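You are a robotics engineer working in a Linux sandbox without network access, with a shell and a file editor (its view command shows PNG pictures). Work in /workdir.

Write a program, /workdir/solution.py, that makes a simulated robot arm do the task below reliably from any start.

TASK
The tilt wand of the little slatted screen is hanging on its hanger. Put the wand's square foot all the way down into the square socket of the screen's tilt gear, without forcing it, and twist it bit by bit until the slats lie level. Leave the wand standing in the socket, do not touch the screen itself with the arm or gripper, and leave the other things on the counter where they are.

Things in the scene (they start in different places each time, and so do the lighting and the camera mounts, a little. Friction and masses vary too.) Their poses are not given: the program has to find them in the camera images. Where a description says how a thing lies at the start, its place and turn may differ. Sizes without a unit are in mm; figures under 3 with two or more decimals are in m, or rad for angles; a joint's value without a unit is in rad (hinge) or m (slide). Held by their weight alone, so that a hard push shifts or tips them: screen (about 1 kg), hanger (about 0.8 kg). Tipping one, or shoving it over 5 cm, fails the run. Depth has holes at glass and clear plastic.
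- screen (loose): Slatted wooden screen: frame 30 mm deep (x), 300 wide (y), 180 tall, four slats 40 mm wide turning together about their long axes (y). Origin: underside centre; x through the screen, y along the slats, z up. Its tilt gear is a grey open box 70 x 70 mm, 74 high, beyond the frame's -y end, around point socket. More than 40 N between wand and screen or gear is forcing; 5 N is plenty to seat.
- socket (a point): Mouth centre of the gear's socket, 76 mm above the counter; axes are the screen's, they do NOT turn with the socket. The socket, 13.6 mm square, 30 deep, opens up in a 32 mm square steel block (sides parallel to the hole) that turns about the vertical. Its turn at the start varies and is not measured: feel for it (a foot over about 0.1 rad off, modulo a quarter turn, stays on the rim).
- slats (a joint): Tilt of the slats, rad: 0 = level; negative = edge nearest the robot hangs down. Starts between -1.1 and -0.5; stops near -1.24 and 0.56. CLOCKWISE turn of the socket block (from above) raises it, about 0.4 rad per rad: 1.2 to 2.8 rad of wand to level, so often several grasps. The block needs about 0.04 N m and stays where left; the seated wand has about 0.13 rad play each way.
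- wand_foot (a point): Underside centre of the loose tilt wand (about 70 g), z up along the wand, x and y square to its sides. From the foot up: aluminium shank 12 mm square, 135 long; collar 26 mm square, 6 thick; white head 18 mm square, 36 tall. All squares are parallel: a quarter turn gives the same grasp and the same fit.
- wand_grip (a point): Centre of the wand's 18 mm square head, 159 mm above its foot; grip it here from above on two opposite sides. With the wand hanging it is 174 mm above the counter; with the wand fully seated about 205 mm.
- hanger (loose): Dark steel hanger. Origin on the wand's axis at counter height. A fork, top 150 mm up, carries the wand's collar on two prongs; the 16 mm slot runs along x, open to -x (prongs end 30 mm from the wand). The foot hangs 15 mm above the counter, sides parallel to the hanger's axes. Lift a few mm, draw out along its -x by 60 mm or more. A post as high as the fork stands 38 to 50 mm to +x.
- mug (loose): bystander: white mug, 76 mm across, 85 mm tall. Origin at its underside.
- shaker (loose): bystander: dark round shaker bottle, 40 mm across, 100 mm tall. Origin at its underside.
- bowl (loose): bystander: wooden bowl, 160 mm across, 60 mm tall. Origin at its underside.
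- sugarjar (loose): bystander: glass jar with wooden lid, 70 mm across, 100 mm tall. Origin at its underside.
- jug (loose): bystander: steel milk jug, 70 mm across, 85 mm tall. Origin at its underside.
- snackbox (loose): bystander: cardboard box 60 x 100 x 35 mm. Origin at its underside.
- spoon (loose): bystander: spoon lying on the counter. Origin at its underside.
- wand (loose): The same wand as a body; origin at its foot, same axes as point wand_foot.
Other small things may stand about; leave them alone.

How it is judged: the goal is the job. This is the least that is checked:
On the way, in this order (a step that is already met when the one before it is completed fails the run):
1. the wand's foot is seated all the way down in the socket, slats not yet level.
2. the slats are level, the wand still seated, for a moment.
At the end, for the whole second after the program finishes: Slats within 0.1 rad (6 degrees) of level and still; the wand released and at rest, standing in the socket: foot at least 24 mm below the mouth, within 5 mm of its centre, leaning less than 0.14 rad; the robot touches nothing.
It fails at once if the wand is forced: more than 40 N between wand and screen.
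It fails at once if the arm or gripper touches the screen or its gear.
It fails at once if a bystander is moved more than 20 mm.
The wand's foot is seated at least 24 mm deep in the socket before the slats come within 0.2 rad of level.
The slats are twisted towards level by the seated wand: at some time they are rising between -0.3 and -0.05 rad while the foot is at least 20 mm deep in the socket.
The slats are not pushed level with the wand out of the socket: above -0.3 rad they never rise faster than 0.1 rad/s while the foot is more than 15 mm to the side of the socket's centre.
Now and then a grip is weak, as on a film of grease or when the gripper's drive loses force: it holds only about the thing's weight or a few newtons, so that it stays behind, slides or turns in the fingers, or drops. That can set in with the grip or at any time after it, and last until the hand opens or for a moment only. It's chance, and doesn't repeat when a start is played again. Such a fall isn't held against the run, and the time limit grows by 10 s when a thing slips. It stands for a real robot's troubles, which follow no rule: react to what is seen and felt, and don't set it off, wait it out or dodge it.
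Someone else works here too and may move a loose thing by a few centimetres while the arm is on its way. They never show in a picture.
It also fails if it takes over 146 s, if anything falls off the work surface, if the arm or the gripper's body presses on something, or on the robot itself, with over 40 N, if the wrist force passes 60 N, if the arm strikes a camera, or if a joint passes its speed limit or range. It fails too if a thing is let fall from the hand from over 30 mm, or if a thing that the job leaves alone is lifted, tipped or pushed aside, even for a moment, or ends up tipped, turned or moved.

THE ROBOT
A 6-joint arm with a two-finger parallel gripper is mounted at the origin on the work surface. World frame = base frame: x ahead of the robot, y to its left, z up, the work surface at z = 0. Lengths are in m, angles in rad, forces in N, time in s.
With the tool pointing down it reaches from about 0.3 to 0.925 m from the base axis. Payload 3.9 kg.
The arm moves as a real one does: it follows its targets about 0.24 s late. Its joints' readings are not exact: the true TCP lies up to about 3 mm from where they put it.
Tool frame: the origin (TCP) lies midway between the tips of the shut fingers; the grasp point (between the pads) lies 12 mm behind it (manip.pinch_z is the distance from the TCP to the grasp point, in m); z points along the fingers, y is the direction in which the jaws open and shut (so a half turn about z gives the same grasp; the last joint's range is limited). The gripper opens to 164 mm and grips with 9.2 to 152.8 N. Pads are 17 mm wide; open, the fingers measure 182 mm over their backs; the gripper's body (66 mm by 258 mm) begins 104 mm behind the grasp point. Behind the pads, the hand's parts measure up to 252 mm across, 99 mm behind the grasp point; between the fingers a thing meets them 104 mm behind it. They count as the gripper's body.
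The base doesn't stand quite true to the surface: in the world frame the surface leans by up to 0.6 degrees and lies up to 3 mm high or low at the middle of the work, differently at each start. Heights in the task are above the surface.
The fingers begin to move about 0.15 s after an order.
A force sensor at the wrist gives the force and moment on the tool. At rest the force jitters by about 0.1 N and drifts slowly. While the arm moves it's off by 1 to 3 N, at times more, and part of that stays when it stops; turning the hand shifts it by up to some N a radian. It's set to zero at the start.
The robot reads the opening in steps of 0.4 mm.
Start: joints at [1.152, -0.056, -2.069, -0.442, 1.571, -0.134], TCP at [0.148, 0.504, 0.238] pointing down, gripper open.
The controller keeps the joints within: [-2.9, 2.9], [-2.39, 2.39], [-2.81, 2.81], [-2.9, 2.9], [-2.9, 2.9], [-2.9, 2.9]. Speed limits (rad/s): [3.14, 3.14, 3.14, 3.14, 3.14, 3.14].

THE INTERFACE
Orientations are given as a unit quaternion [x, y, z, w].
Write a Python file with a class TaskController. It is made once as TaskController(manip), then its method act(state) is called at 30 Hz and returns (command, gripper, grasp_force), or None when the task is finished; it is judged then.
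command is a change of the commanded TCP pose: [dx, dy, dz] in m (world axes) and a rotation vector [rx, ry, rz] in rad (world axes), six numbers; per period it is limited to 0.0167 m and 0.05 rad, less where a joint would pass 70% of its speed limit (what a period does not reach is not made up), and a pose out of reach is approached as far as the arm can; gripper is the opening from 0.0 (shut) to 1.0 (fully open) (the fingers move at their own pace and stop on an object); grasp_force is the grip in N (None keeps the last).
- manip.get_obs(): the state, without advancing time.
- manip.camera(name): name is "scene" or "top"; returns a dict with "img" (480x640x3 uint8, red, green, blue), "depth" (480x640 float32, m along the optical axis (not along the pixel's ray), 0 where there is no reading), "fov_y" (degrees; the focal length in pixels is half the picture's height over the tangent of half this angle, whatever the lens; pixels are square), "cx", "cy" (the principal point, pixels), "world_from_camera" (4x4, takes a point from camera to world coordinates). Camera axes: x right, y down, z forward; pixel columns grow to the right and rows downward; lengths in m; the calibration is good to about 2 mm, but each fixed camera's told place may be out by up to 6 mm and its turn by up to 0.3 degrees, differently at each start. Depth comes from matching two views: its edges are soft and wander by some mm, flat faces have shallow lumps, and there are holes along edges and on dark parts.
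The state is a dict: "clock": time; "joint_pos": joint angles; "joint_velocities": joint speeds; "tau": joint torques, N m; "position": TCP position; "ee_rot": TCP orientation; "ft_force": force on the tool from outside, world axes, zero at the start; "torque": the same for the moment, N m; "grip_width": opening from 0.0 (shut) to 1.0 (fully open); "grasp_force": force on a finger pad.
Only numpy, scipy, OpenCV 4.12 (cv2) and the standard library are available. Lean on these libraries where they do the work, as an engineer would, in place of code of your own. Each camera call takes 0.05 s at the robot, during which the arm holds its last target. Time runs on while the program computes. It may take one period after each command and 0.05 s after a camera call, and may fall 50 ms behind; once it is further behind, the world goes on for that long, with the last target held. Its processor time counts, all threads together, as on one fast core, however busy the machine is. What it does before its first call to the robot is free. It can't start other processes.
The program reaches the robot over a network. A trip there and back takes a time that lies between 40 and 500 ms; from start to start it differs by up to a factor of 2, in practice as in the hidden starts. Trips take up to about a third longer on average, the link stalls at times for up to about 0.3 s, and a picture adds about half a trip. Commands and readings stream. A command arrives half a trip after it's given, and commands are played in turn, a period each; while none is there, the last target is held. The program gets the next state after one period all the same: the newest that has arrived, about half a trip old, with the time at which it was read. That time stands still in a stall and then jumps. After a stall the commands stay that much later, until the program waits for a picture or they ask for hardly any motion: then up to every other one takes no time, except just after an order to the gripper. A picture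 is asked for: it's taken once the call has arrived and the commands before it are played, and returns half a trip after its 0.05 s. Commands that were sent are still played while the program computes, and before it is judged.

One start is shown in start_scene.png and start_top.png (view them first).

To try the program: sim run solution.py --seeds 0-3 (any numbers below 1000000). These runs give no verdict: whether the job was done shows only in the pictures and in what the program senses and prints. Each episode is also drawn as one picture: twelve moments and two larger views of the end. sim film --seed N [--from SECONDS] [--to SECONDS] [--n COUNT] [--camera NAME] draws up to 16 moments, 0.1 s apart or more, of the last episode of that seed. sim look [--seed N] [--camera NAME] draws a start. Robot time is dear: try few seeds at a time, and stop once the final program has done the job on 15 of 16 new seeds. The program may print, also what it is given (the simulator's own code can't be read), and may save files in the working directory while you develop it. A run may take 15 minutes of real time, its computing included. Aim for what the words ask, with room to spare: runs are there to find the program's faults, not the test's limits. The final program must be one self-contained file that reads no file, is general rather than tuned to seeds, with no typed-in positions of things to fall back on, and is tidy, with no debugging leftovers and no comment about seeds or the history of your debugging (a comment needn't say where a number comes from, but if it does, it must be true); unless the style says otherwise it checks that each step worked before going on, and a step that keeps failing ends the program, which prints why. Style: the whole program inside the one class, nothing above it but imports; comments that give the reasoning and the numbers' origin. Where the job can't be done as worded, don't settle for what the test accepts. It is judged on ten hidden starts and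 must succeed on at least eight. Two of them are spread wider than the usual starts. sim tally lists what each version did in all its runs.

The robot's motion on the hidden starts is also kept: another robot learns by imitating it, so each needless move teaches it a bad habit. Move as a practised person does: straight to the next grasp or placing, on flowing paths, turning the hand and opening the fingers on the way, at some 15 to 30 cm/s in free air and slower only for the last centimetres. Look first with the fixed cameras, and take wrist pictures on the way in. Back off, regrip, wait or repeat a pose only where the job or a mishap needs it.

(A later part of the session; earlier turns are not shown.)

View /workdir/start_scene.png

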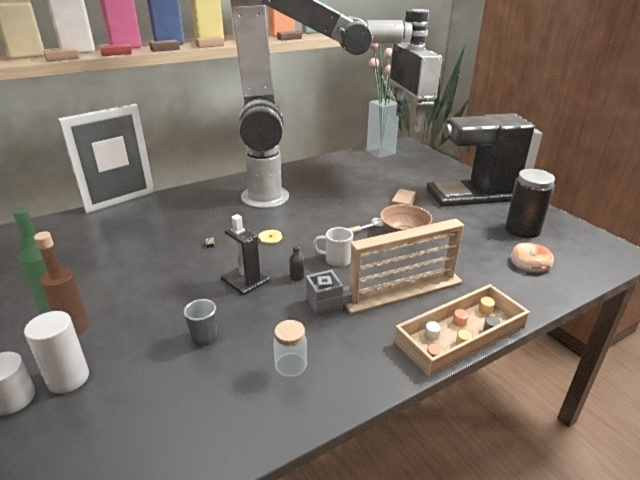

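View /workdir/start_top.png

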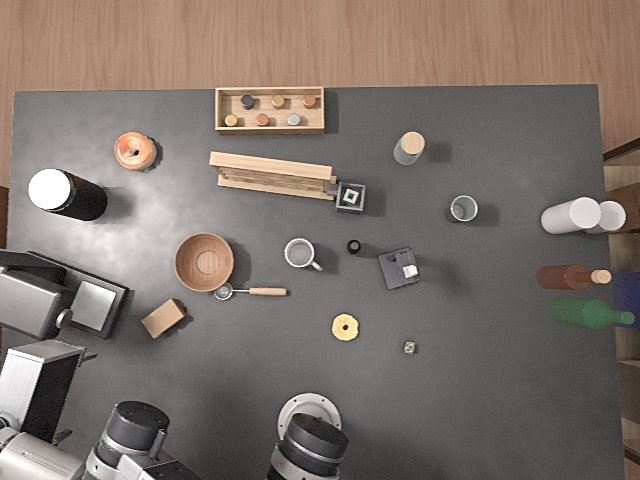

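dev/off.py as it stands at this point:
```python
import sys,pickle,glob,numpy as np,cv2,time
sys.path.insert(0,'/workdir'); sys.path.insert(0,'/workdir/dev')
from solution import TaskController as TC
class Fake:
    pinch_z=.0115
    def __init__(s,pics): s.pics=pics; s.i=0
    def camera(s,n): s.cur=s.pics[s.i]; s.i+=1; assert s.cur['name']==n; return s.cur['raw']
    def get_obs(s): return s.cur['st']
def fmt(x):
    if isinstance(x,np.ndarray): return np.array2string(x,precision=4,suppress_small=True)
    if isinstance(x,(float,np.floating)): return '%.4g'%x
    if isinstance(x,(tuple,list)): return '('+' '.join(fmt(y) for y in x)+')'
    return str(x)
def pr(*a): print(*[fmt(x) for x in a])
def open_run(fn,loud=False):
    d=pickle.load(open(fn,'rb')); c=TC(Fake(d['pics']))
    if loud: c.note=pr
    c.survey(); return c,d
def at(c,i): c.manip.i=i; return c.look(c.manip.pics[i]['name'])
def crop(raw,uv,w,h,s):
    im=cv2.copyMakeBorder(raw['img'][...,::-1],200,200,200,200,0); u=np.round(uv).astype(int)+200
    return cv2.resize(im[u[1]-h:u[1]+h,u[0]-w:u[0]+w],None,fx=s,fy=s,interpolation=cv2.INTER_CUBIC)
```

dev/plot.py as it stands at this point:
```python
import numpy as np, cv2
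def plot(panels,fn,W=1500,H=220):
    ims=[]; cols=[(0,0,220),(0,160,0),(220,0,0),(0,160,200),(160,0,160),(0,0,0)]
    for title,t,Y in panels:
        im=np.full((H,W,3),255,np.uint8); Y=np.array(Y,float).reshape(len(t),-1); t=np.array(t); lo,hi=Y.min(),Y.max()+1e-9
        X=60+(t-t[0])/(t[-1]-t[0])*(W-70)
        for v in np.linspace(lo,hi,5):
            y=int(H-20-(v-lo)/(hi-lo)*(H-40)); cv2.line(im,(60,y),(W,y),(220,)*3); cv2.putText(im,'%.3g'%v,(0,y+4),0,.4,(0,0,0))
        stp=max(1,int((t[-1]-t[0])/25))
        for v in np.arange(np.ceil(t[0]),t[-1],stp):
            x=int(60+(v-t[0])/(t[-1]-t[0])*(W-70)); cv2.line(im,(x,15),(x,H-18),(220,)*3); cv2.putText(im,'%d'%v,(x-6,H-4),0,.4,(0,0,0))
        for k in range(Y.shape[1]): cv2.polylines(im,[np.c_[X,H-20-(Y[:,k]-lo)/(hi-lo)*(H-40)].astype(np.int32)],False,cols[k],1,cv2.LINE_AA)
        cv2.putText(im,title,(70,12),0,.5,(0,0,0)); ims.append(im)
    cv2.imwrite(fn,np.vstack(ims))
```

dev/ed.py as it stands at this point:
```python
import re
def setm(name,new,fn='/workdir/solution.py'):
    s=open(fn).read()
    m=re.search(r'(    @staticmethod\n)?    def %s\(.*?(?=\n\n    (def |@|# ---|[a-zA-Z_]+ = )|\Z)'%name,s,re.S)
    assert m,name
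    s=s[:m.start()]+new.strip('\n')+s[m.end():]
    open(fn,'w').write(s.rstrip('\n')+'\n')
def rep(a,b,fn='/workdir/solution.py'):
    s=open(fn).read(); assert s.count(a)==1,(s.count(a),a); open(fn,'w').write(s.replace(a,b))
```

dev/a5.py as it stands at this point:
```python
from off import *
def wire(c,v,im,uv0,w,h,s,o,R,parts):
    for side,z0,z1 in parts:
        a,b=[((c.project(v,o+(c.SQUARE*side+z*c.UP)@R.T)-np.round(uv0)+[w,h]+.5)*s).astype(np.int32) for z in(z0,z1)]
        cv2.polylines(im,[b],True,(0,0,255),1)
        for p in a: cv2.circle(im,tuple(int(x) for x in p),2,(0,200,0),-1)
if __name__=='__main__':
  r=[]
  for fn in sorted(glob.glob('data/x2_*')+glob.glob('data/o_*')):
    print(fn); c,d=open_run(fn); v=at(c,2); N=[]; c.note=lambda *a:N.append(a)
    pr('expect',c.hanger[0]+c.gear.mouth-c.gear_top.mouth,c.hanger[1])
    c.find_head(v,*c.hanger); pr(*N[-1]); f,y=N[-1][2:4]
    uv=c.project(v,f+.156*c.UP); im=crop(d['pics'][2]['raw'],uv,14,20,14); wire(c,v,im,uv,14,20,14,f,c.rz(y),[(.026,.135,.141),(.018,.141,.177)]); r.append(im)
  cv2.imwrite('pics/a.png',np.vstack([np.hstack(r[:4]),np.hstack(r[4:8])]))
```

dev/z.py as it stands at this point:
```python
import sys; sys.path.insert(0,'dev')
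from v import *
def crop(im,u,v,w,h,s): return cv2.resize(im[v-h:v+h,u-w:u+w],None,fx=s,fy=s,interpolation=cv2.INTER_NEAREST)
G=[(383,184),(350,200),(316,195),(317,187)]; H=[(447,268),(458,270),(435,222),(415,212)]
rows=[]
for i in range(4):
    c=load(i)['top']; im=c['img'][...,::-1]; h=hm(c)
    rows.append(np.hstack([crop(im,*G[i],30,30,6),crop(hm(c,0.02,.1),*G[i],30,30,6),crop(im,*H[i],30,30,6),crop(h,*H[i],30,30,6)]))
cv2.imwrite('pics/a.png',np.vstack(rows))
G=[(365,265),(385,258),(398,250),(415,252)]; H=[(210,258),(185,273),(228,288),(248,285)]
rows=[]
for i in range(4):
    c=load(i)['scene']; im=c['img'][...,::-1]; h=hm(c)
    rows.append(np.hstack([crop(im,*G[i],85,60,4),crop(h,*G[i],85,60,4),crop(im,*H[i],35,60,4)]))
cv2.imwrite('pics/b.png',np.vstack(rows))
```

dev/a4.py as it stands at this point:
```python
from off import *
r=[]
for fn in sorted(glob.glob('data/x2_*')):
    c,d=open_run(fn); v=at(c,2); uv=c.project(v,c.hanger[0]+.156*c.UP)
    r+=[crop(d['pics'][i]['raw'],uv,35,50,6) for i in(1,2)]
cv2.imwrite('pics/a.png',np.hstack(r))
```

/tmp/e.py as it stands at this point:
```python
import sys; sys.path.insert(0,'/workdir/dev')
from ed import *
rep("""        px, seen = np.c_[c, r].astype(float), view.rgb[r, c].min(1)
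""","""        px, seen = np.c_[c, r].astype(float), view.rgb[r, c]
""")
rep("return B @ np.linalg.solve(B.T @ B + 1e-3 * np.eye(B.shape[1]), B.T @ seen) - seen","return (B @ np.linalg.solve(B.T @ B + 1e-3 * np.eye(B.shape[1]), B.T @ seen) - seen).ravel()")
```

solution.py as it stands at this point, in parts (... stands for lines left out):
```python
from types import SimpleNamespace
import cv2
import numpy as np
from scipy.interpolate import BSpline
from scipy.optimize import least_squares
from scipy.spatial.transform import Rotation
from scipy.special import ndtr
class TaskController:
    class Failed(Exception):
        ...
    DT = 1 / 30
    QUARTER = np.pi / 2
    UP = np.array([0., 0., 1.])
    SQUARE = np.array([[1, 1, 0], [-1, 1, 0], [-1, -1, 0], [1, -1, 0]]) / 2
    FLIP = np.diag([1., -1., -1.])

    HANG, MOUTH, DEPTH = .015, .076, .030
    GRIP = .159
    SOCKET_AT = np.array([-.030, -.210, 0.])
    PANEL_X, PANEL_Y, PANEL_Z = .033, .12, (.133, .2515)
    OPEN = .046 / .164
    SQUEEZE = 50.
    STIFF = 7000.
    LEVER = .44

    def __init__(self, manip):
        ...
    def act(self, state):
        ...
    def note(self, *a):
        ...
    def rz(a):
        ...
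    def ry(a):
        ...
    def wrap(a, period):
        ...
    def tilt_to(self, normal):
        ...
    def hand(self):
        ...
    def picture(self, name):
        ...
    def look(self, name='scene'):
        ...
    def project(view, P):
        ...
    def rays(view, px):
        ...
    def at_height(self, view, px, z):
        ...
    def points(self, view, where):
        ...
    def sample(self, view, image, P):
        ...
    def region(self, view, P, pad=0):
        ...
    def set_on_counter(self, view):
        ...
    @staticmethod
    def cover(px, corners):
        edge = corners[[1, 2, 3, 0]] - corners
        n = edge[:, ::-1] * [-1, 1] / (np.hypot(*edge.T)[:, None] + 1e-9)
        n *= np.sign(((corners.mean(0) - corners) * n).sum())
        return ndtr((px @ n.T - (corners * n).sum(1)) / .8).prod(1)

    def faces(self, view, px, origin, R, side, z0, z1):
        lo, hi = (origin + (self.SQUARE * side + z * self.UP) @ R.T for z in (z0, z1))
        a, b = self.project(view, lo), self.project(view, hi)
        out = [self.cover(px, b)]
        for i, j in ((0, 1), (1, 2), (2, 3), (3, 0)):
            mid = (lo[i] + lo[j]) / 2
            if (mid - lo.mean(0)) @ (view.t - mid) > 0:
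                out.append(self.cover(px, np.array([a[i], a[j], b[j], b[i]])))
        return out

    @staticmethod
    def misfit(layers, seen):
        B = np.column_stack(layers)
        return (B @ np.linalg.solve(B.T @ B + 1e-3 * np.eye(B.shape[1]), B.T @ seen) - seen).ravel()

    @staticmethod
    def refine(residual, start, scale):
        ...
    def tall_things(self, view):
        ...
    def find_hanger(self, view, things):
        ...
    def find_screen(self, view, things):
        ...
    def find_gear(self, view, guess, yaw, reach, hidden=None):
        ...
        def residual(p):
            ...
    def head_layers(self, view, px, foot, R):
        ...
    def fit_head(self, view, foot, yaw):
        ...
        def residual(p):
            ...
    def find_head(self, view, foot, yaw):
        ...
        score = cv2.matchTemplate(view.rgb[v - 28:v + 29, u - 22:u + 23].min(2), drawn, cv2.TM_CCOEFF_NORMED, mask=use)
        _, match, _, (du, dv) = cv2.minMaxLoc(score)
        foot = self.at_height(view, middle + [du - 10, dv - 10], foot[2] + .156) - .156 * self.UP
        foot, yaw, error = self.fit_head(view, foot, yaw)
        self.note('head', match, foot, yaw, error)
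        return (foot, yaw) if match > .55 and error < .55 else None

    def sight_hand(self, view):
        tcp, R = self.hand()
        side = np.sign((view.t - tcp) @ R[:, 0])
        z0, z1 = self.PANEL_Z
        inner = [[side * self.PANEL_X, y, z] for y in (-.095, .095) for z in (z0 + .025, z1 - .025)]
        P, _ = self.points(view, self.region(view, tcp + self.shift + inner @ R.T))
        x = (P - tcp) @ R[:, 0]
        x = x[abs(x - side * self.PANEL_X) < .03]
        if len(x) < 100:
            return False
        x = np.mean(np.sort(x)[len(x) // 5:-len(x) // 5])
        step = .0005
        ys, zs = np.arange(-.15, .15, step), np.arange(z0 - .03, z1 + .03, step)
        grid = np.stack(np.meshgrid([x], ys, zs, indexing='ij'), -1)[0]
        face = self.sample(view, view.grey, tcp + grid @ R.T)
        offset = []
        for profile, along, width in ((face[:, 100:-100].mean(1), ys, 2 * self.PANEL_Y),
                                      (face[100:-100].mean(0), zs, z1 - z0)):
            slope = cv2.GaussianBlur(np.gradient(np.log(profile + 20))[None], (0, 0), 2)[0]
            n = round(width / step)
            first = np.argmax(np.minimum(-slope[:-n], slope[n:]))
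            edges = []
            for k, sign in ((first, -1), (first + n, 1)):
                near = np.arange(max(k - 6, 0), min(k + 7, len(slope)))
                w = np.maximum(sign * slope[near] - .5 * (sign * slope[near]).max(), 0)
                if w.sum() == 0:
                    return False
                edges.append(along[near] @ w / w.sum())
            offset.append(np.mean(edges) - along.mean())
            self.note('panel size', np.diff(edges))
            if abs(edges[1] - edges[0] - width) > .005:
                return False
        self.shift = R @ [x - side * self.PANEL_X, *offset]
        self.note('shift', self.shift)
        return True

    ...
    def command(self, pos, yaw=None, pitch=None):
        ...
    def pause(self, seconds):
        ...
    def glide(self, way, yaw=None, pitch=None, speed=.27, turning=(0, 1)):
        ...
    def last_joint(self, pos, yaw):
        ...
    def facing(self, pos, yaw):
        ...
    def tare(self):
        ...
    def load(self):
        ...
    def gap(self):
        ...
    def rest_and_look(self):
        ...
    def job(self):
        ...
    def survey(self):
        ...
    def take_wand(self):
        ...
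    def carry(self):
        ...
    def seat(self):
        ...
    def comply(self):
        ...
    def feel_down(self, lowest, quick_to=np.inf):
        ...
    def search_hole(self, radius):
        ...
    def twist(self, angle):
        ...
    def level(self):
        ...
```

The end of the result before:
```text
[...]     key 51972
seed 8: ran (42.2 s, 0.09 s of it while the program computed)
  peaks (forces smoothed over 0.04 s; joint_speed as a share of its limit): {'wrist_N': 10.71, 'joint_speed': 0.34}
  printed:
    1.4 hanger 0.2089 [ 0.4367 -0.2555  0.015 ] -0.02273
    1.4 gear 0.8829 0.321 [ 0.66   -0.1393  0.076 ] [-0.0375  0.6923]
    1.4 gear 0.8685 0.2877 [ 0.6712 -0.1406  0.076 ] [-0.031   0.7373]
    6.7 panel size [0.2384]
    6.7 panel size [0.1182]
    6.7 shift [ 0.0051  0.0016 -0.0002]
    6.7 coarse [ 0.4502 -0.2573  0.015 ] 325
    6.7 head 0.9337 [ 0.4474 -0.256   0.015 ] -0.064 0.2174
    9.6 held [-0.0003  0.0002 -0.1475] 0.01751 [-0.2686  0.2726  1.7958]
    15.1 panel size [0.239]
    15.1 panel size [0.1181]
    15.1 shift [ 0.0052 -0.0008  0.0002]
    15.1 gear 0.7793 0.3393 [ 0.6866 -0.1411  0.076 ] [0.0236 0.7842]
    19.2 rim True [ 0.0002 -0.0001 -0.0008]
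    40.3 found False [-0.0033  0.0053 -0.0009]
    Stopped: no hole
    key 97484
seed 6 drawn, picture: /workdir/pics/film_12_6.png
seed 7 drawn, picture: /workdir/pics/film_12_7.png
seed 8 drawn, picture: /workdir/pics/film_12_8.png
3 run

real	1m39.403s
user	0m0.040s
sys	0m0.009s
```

```bash
cd /workdir; cat > dev/pl.py <<'E'
from off import *; from plot import plot
pan=[]
for fn in sys.argv[2:]:
    d=pickle.load(open(glob.glob('data/*%s.pkl'%fn)[0],'rb')); L=[l for l in d['log'] if any(k in l[0] for k in sys.argv[1].split(','))]
    t=[l[3]['clock'] for l in L]; lean=d['pics'][-1]['vars']['lean']; c=L[len(L)//3][1]
    M=np.array([l[3]['torque'] for l in L]); M-=M[0]; F=np.array([l[3]['ft_force'] for l in L]); F-=F[0]
    pan+=[(fn+' F',t,np.c_[-M[:,1]/.44,M[:,0]/.44,F[:,2],M[:,2]*50]),('pos,cmd',t,[np.clip(np.r_[lean.T@l[3]['position']-c,l[1]-c]*1e3,-7,7) for l in L])]
plot(pan,'pics/b.png')
E
python3 dev/pl.py seat 7294 x2_51972 x2_97484
cat > dev/a6.py <<'E'
from off import *
c,d=open_run('data/x2_7294.pkl'); g=c.gear; r=[]
for i,p in enumerate(d['pics']):
    if i in(0,2,3): continue
    v=at(c,i); Y,Z=np.meshgrid(np.arange(-.17,.17,.0008),np.arange(.2,-.0,-.0005))
    P=g.mouth+(np.stack([0*Y,Y,Z-.076],-1)-c.SOCKET_AT)@c.rz(g.yaw).T
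    im=c.sample(v,p['raw']['img'][...,::-1].copy(),P)[:400,:425].copy(); cv2.putText(im,'%.2f'%p['vars'].get('yaw',9),(5,20),0,.6,(0,0,255)); r.append(im)
r+=[r[0]*0]*(16-len(r))
cv2.imwrite('pics/a.png',np.vstack([np.hstack(r[k:k+4]) for k in(0,4,8,12)]))
E
python3 dev/a6.py
```

View /workdir/pics/b.png

View /workdir/pics/a.png

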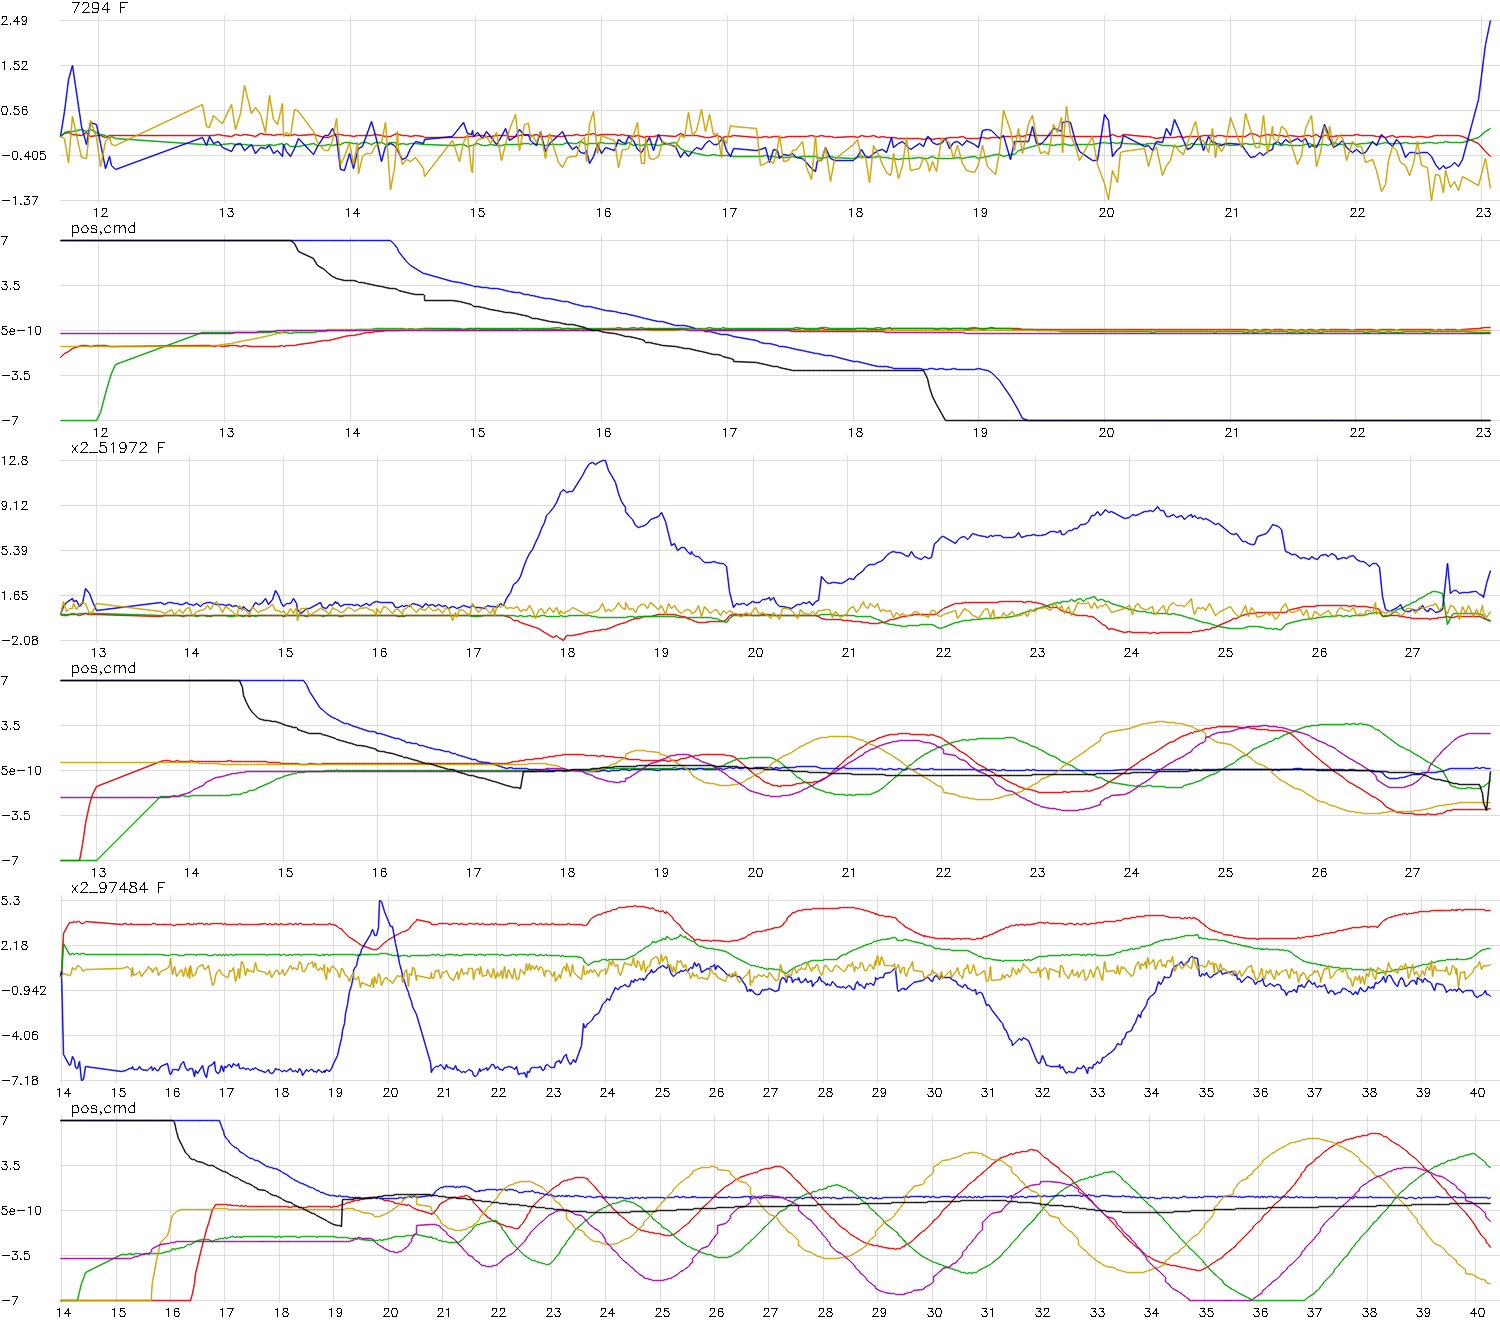

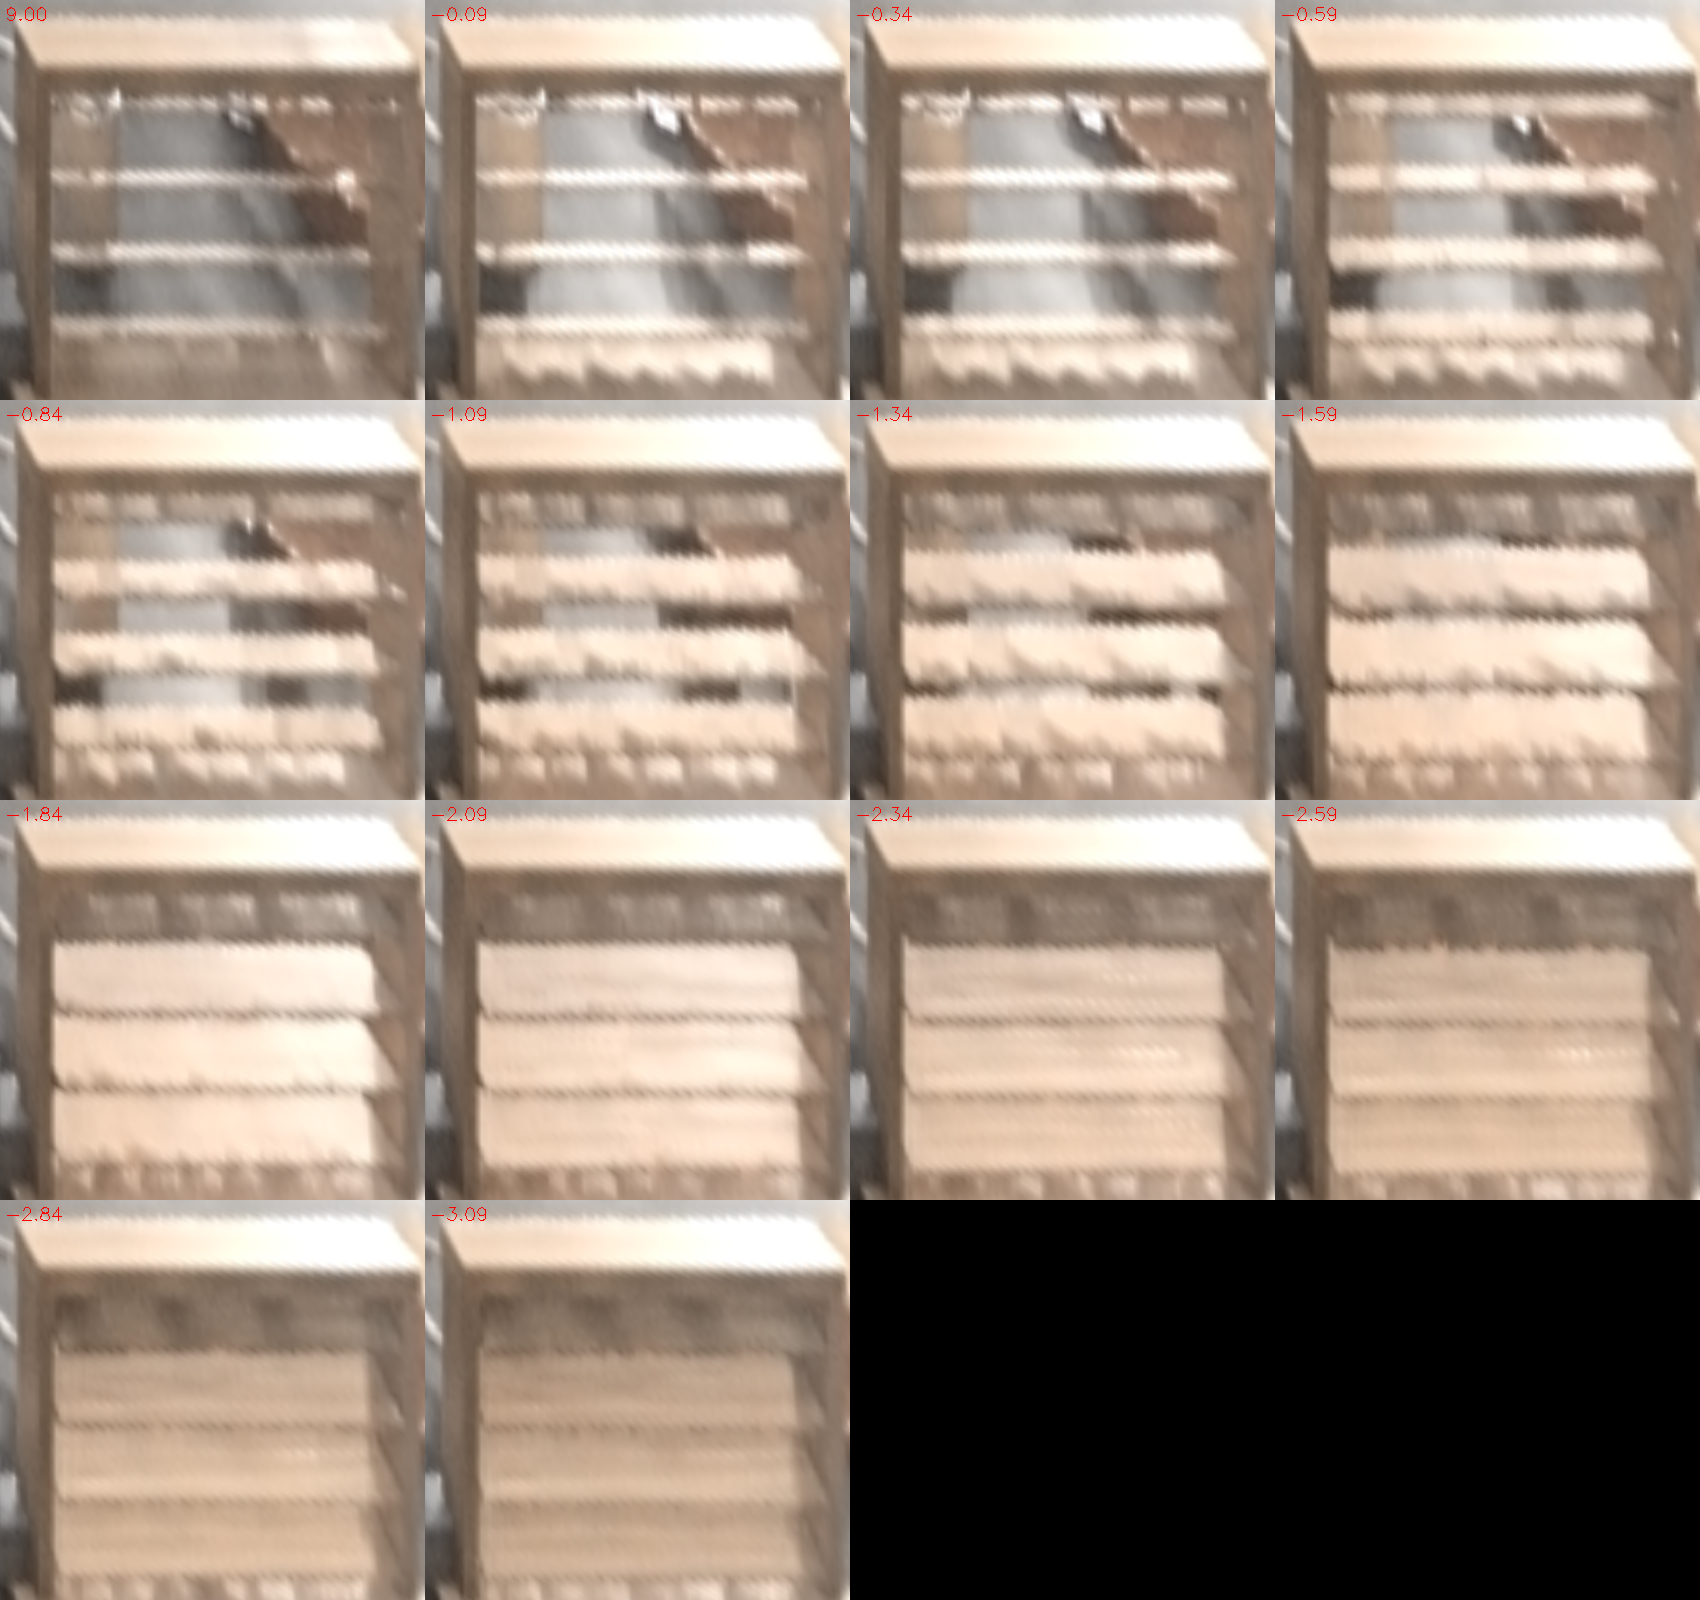

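```bash
cd /workdir; cat > /tmp/e.py <<'E'
import sys; sys.path.insert(0,'/workdir/dev')
from ed import *
rep(".033, .12, (.133",".031, .12, (.133")
setm('faces','''
    def faces(self, view, px, origin, R, side, z0, z1):
        lo, hi = (origin + (self.SQUARE * np.r_[side * np.ones(2), 0] + z * self.UP) @ R.T for z in (z0, z1))
        a, b = self.project(view, lo), self.project(view, hi)
        out = [self.cover(px, b)]
        for i, j in ((0, 1), (1, 2), (2, 3), (3, 0)):
            mid = (lo[i] + lo[j]) / 2
            if (mid - lo.mean(0)) @ (view.t - mid) > 0:
                out.append(self.cover(px, np.array([a[i], a[j], b[j], b[i]])))
        return out
''')
rep("    def sight_hand(self, view):",'''    def fit_held(self, view, foot, Rw, tcp, R):
        outline = np.vstack([self.SQUARE * side + z * self.UP for side, z in ((.014, -.008), (.026, .135), (.018, .177))])
        r, c = np.nonzero(self.region(view, foot + outline[4:] @ Rw.T, 2) | self.region(view, foot + np.vstack([outline[:4], outline[:4] + .14 * self.UP]) @ Rw.T, 2))
        px, seen = np.c_[c, r].astype(float), view.rgb[r, c]
        a, b = self.project(view, foot), self.project(view, foot + .177 * Rw[:, 2])
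        along = (px - a) @ (b - a) / ((b - a) @ (b - a))
        left = ndtr((px - a) @ [(b - a)[1], (a - b)[0]] / np.linalg.norm(b - a) / 1.5)
        hats = [np.maximum(1 - abs(along * 8 - k), 0) for k in range(-1, 10)]
        ground = [h * s for h in hats for s in (left, 1 - left)]
        shades = [np.maximum(1 - abs(np.clip(along, 0, .75) * 4 - k), 0) for k in range(4)]
        near = np.sign((view.t - tcp) @ R[:, 1])

        def residual(p):
            move = R[:, 0] * p[0] + R[:, 1] * p[1]
            W = R @ self.ry(p[2]) @ R.T @ Rw
            o = foot + move + .153 * (Rw - W)[:, 2]
            far_finger, near_finger = (self.faces(view, px, tcp + move + s * .0125 * R[:, 1], R, [.017, .007], 0, .07)[1:] for s in (-near, near))
            shank = self.faces(view, px, o, W, .012, 0, .135)[1:]
            clear, layers = 1, []
            for part in (near_finger, self.faces(view, px, o, W, .018, .141, .177),
                         far_finger, self.faces(view, px, o, W, .026, .135, .141),
                         [f * s for f in shank for s in shades], ground):
                layers += [f * clear for f in part]
                clear = clear * (1 - np.minimum(sum(part), 1))
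            return self.misfit(layers, seen)
        return residual, seen

    def sight_hand(self, view):''')
E
python3 /tmp/e.py; cat > dev/a7.py <<'E'
from off import *; from a5 import wire
r=[]
for fn in ['data/x2_7294.pkl','data/x2_51972.pkl','data/x2_97484.pkl']:
    c,d=open_run(fn); v=at(c,2); c.sight_hand(v); foot,_=c.find_head(v,*c.hanger)
    i=[k for k,l in enumerate(d['log']) if 'carry' in l[0]][0]; c.state=d['log'][i][3]; tcp,R=c.hand(); held=R.T@(foot-c.shift-tcp); held[1]=0; print(fn,held)
    for i in (3,4,7,10):
        if i>=len(d['pics']): break
        v=at(c,i); ok=c.sight_hand(v); tcp,R=c.hand(); tcp=tcp+c.shift; foot=tcp+R@held
        res,seen=c.fit_held(v,foot,R,tcp,R); t=time.time()
        f2=c.refine(lambda p:res([*p,0]),[0,0],[.001,.001]); t=time.time()-t
        f3=c.refine(res,[0,0,0],[.001,.001,.01])
        pr(i,ok,c.facing(tcp,np.arctan2(R[1,0],R[0,0])),'move',(R[:,:2]@f2.x)[:2]*1e3,np.std(f2.fun)/seen.std(),'3:',(R[:,:2]@f3.x[:2])[:2]*1e3,f3.x[2],np.std(f3.fun)/seen.std(),t,'foot-mouth',(foot-c.gear.mouth)*1e3)
        o=foot+R[:,:2]@f2.x; uv=c.project(v,o+.09*c.UP); im=crop(d['pics'][i]['raw'],uv,14,46,10); wire(c,v,im,uv,14,46,10,o,R,[(.012,0,0),(.026,.135,.141),(.018,.141,.177)]); r.append(im)
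cv2.imwrite('pics/a.png',np.hstack([r[k] for k in(0,1,2,3,4,5,8)]))
E
cd /workdir; python3 dev/a7.py; python3 dev/pl.py carry x2_97484
```

View /workdir/pics/a.png

View /workdir/pics/b.png

```text
data/x2_7294.pkl [-0.00210706  0.         -0.14741361]
3 True 0.4002 move [ 3.875  -2.5308] 0.5046 3: [ 0.0537 -1.6806] -0.04204 0.4891 0.07491 foot-mouth [-1.1646 -0.2956 23.4255]
4 True 0.4007 move [-0.9792 -0.8947] 0.4881 3: [-1.4622 -0.9056] -0.01459 0.4861 0.05059 foot-mouth [ -0.3596  -0.0861 -29.9156]
7 True 0.3507 move [-1.0706  1.8286] 0.4549 3: [-1.1057  1.8083] 0.003826 0.4548 0.05176 foot-mouth [  0.3729  -0.9445 -30.07  ]
10 True 1.103 move [-1.6222  2.7226] 0.5643 3: [-1.4619  2.958 ] -0.00979 0.5638 0.0648 foot-mouth [  0.3594  -1.9188 -30.0151]
data/x2_51972.pkl [-0.0021062   0.         -0.14733193]
3 True 0.6009 move [0.8832 1.7158] 0.3713 3: [0.8999 1.6455] -0.001921 0.3712 0.05651 foot-mouth [ 1.194  -6.1889 24.4842]
4 True 0.5989 move [1.1915 1.8862] 0.3636 3: [1.1912 1.8921] 0.0002199 0.3636 0.06739 foot-mouth [-2.3581 -0.4635 -1.3543]
7 True 1.349 move [2.1922 1.6194] 0.389 3: [2.3197 1.7695] 0.004506 0.3873 0.06392 foot-mouth [ 0.4098 -4.9266  1.4936]
10 True 1.045 move [ 2.1668 -3.3414] 0.4398 3: [ 1.5921 -3.8951] -0.02335 0.4221 0.08242 foot-mouth [-4.6787  3.8208 -1.4289]
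data/x2_97484.pkl [-0.00227455  0.         -0.14740616]
3 True 0.3136 move [ 0.8921 -0.4145] 0.4763 3: [ 0.9508 -0.3813] 0.006184 0.4761 0.05636 foot-mouth [ 2.7996 -4.9277 26.2766]
```

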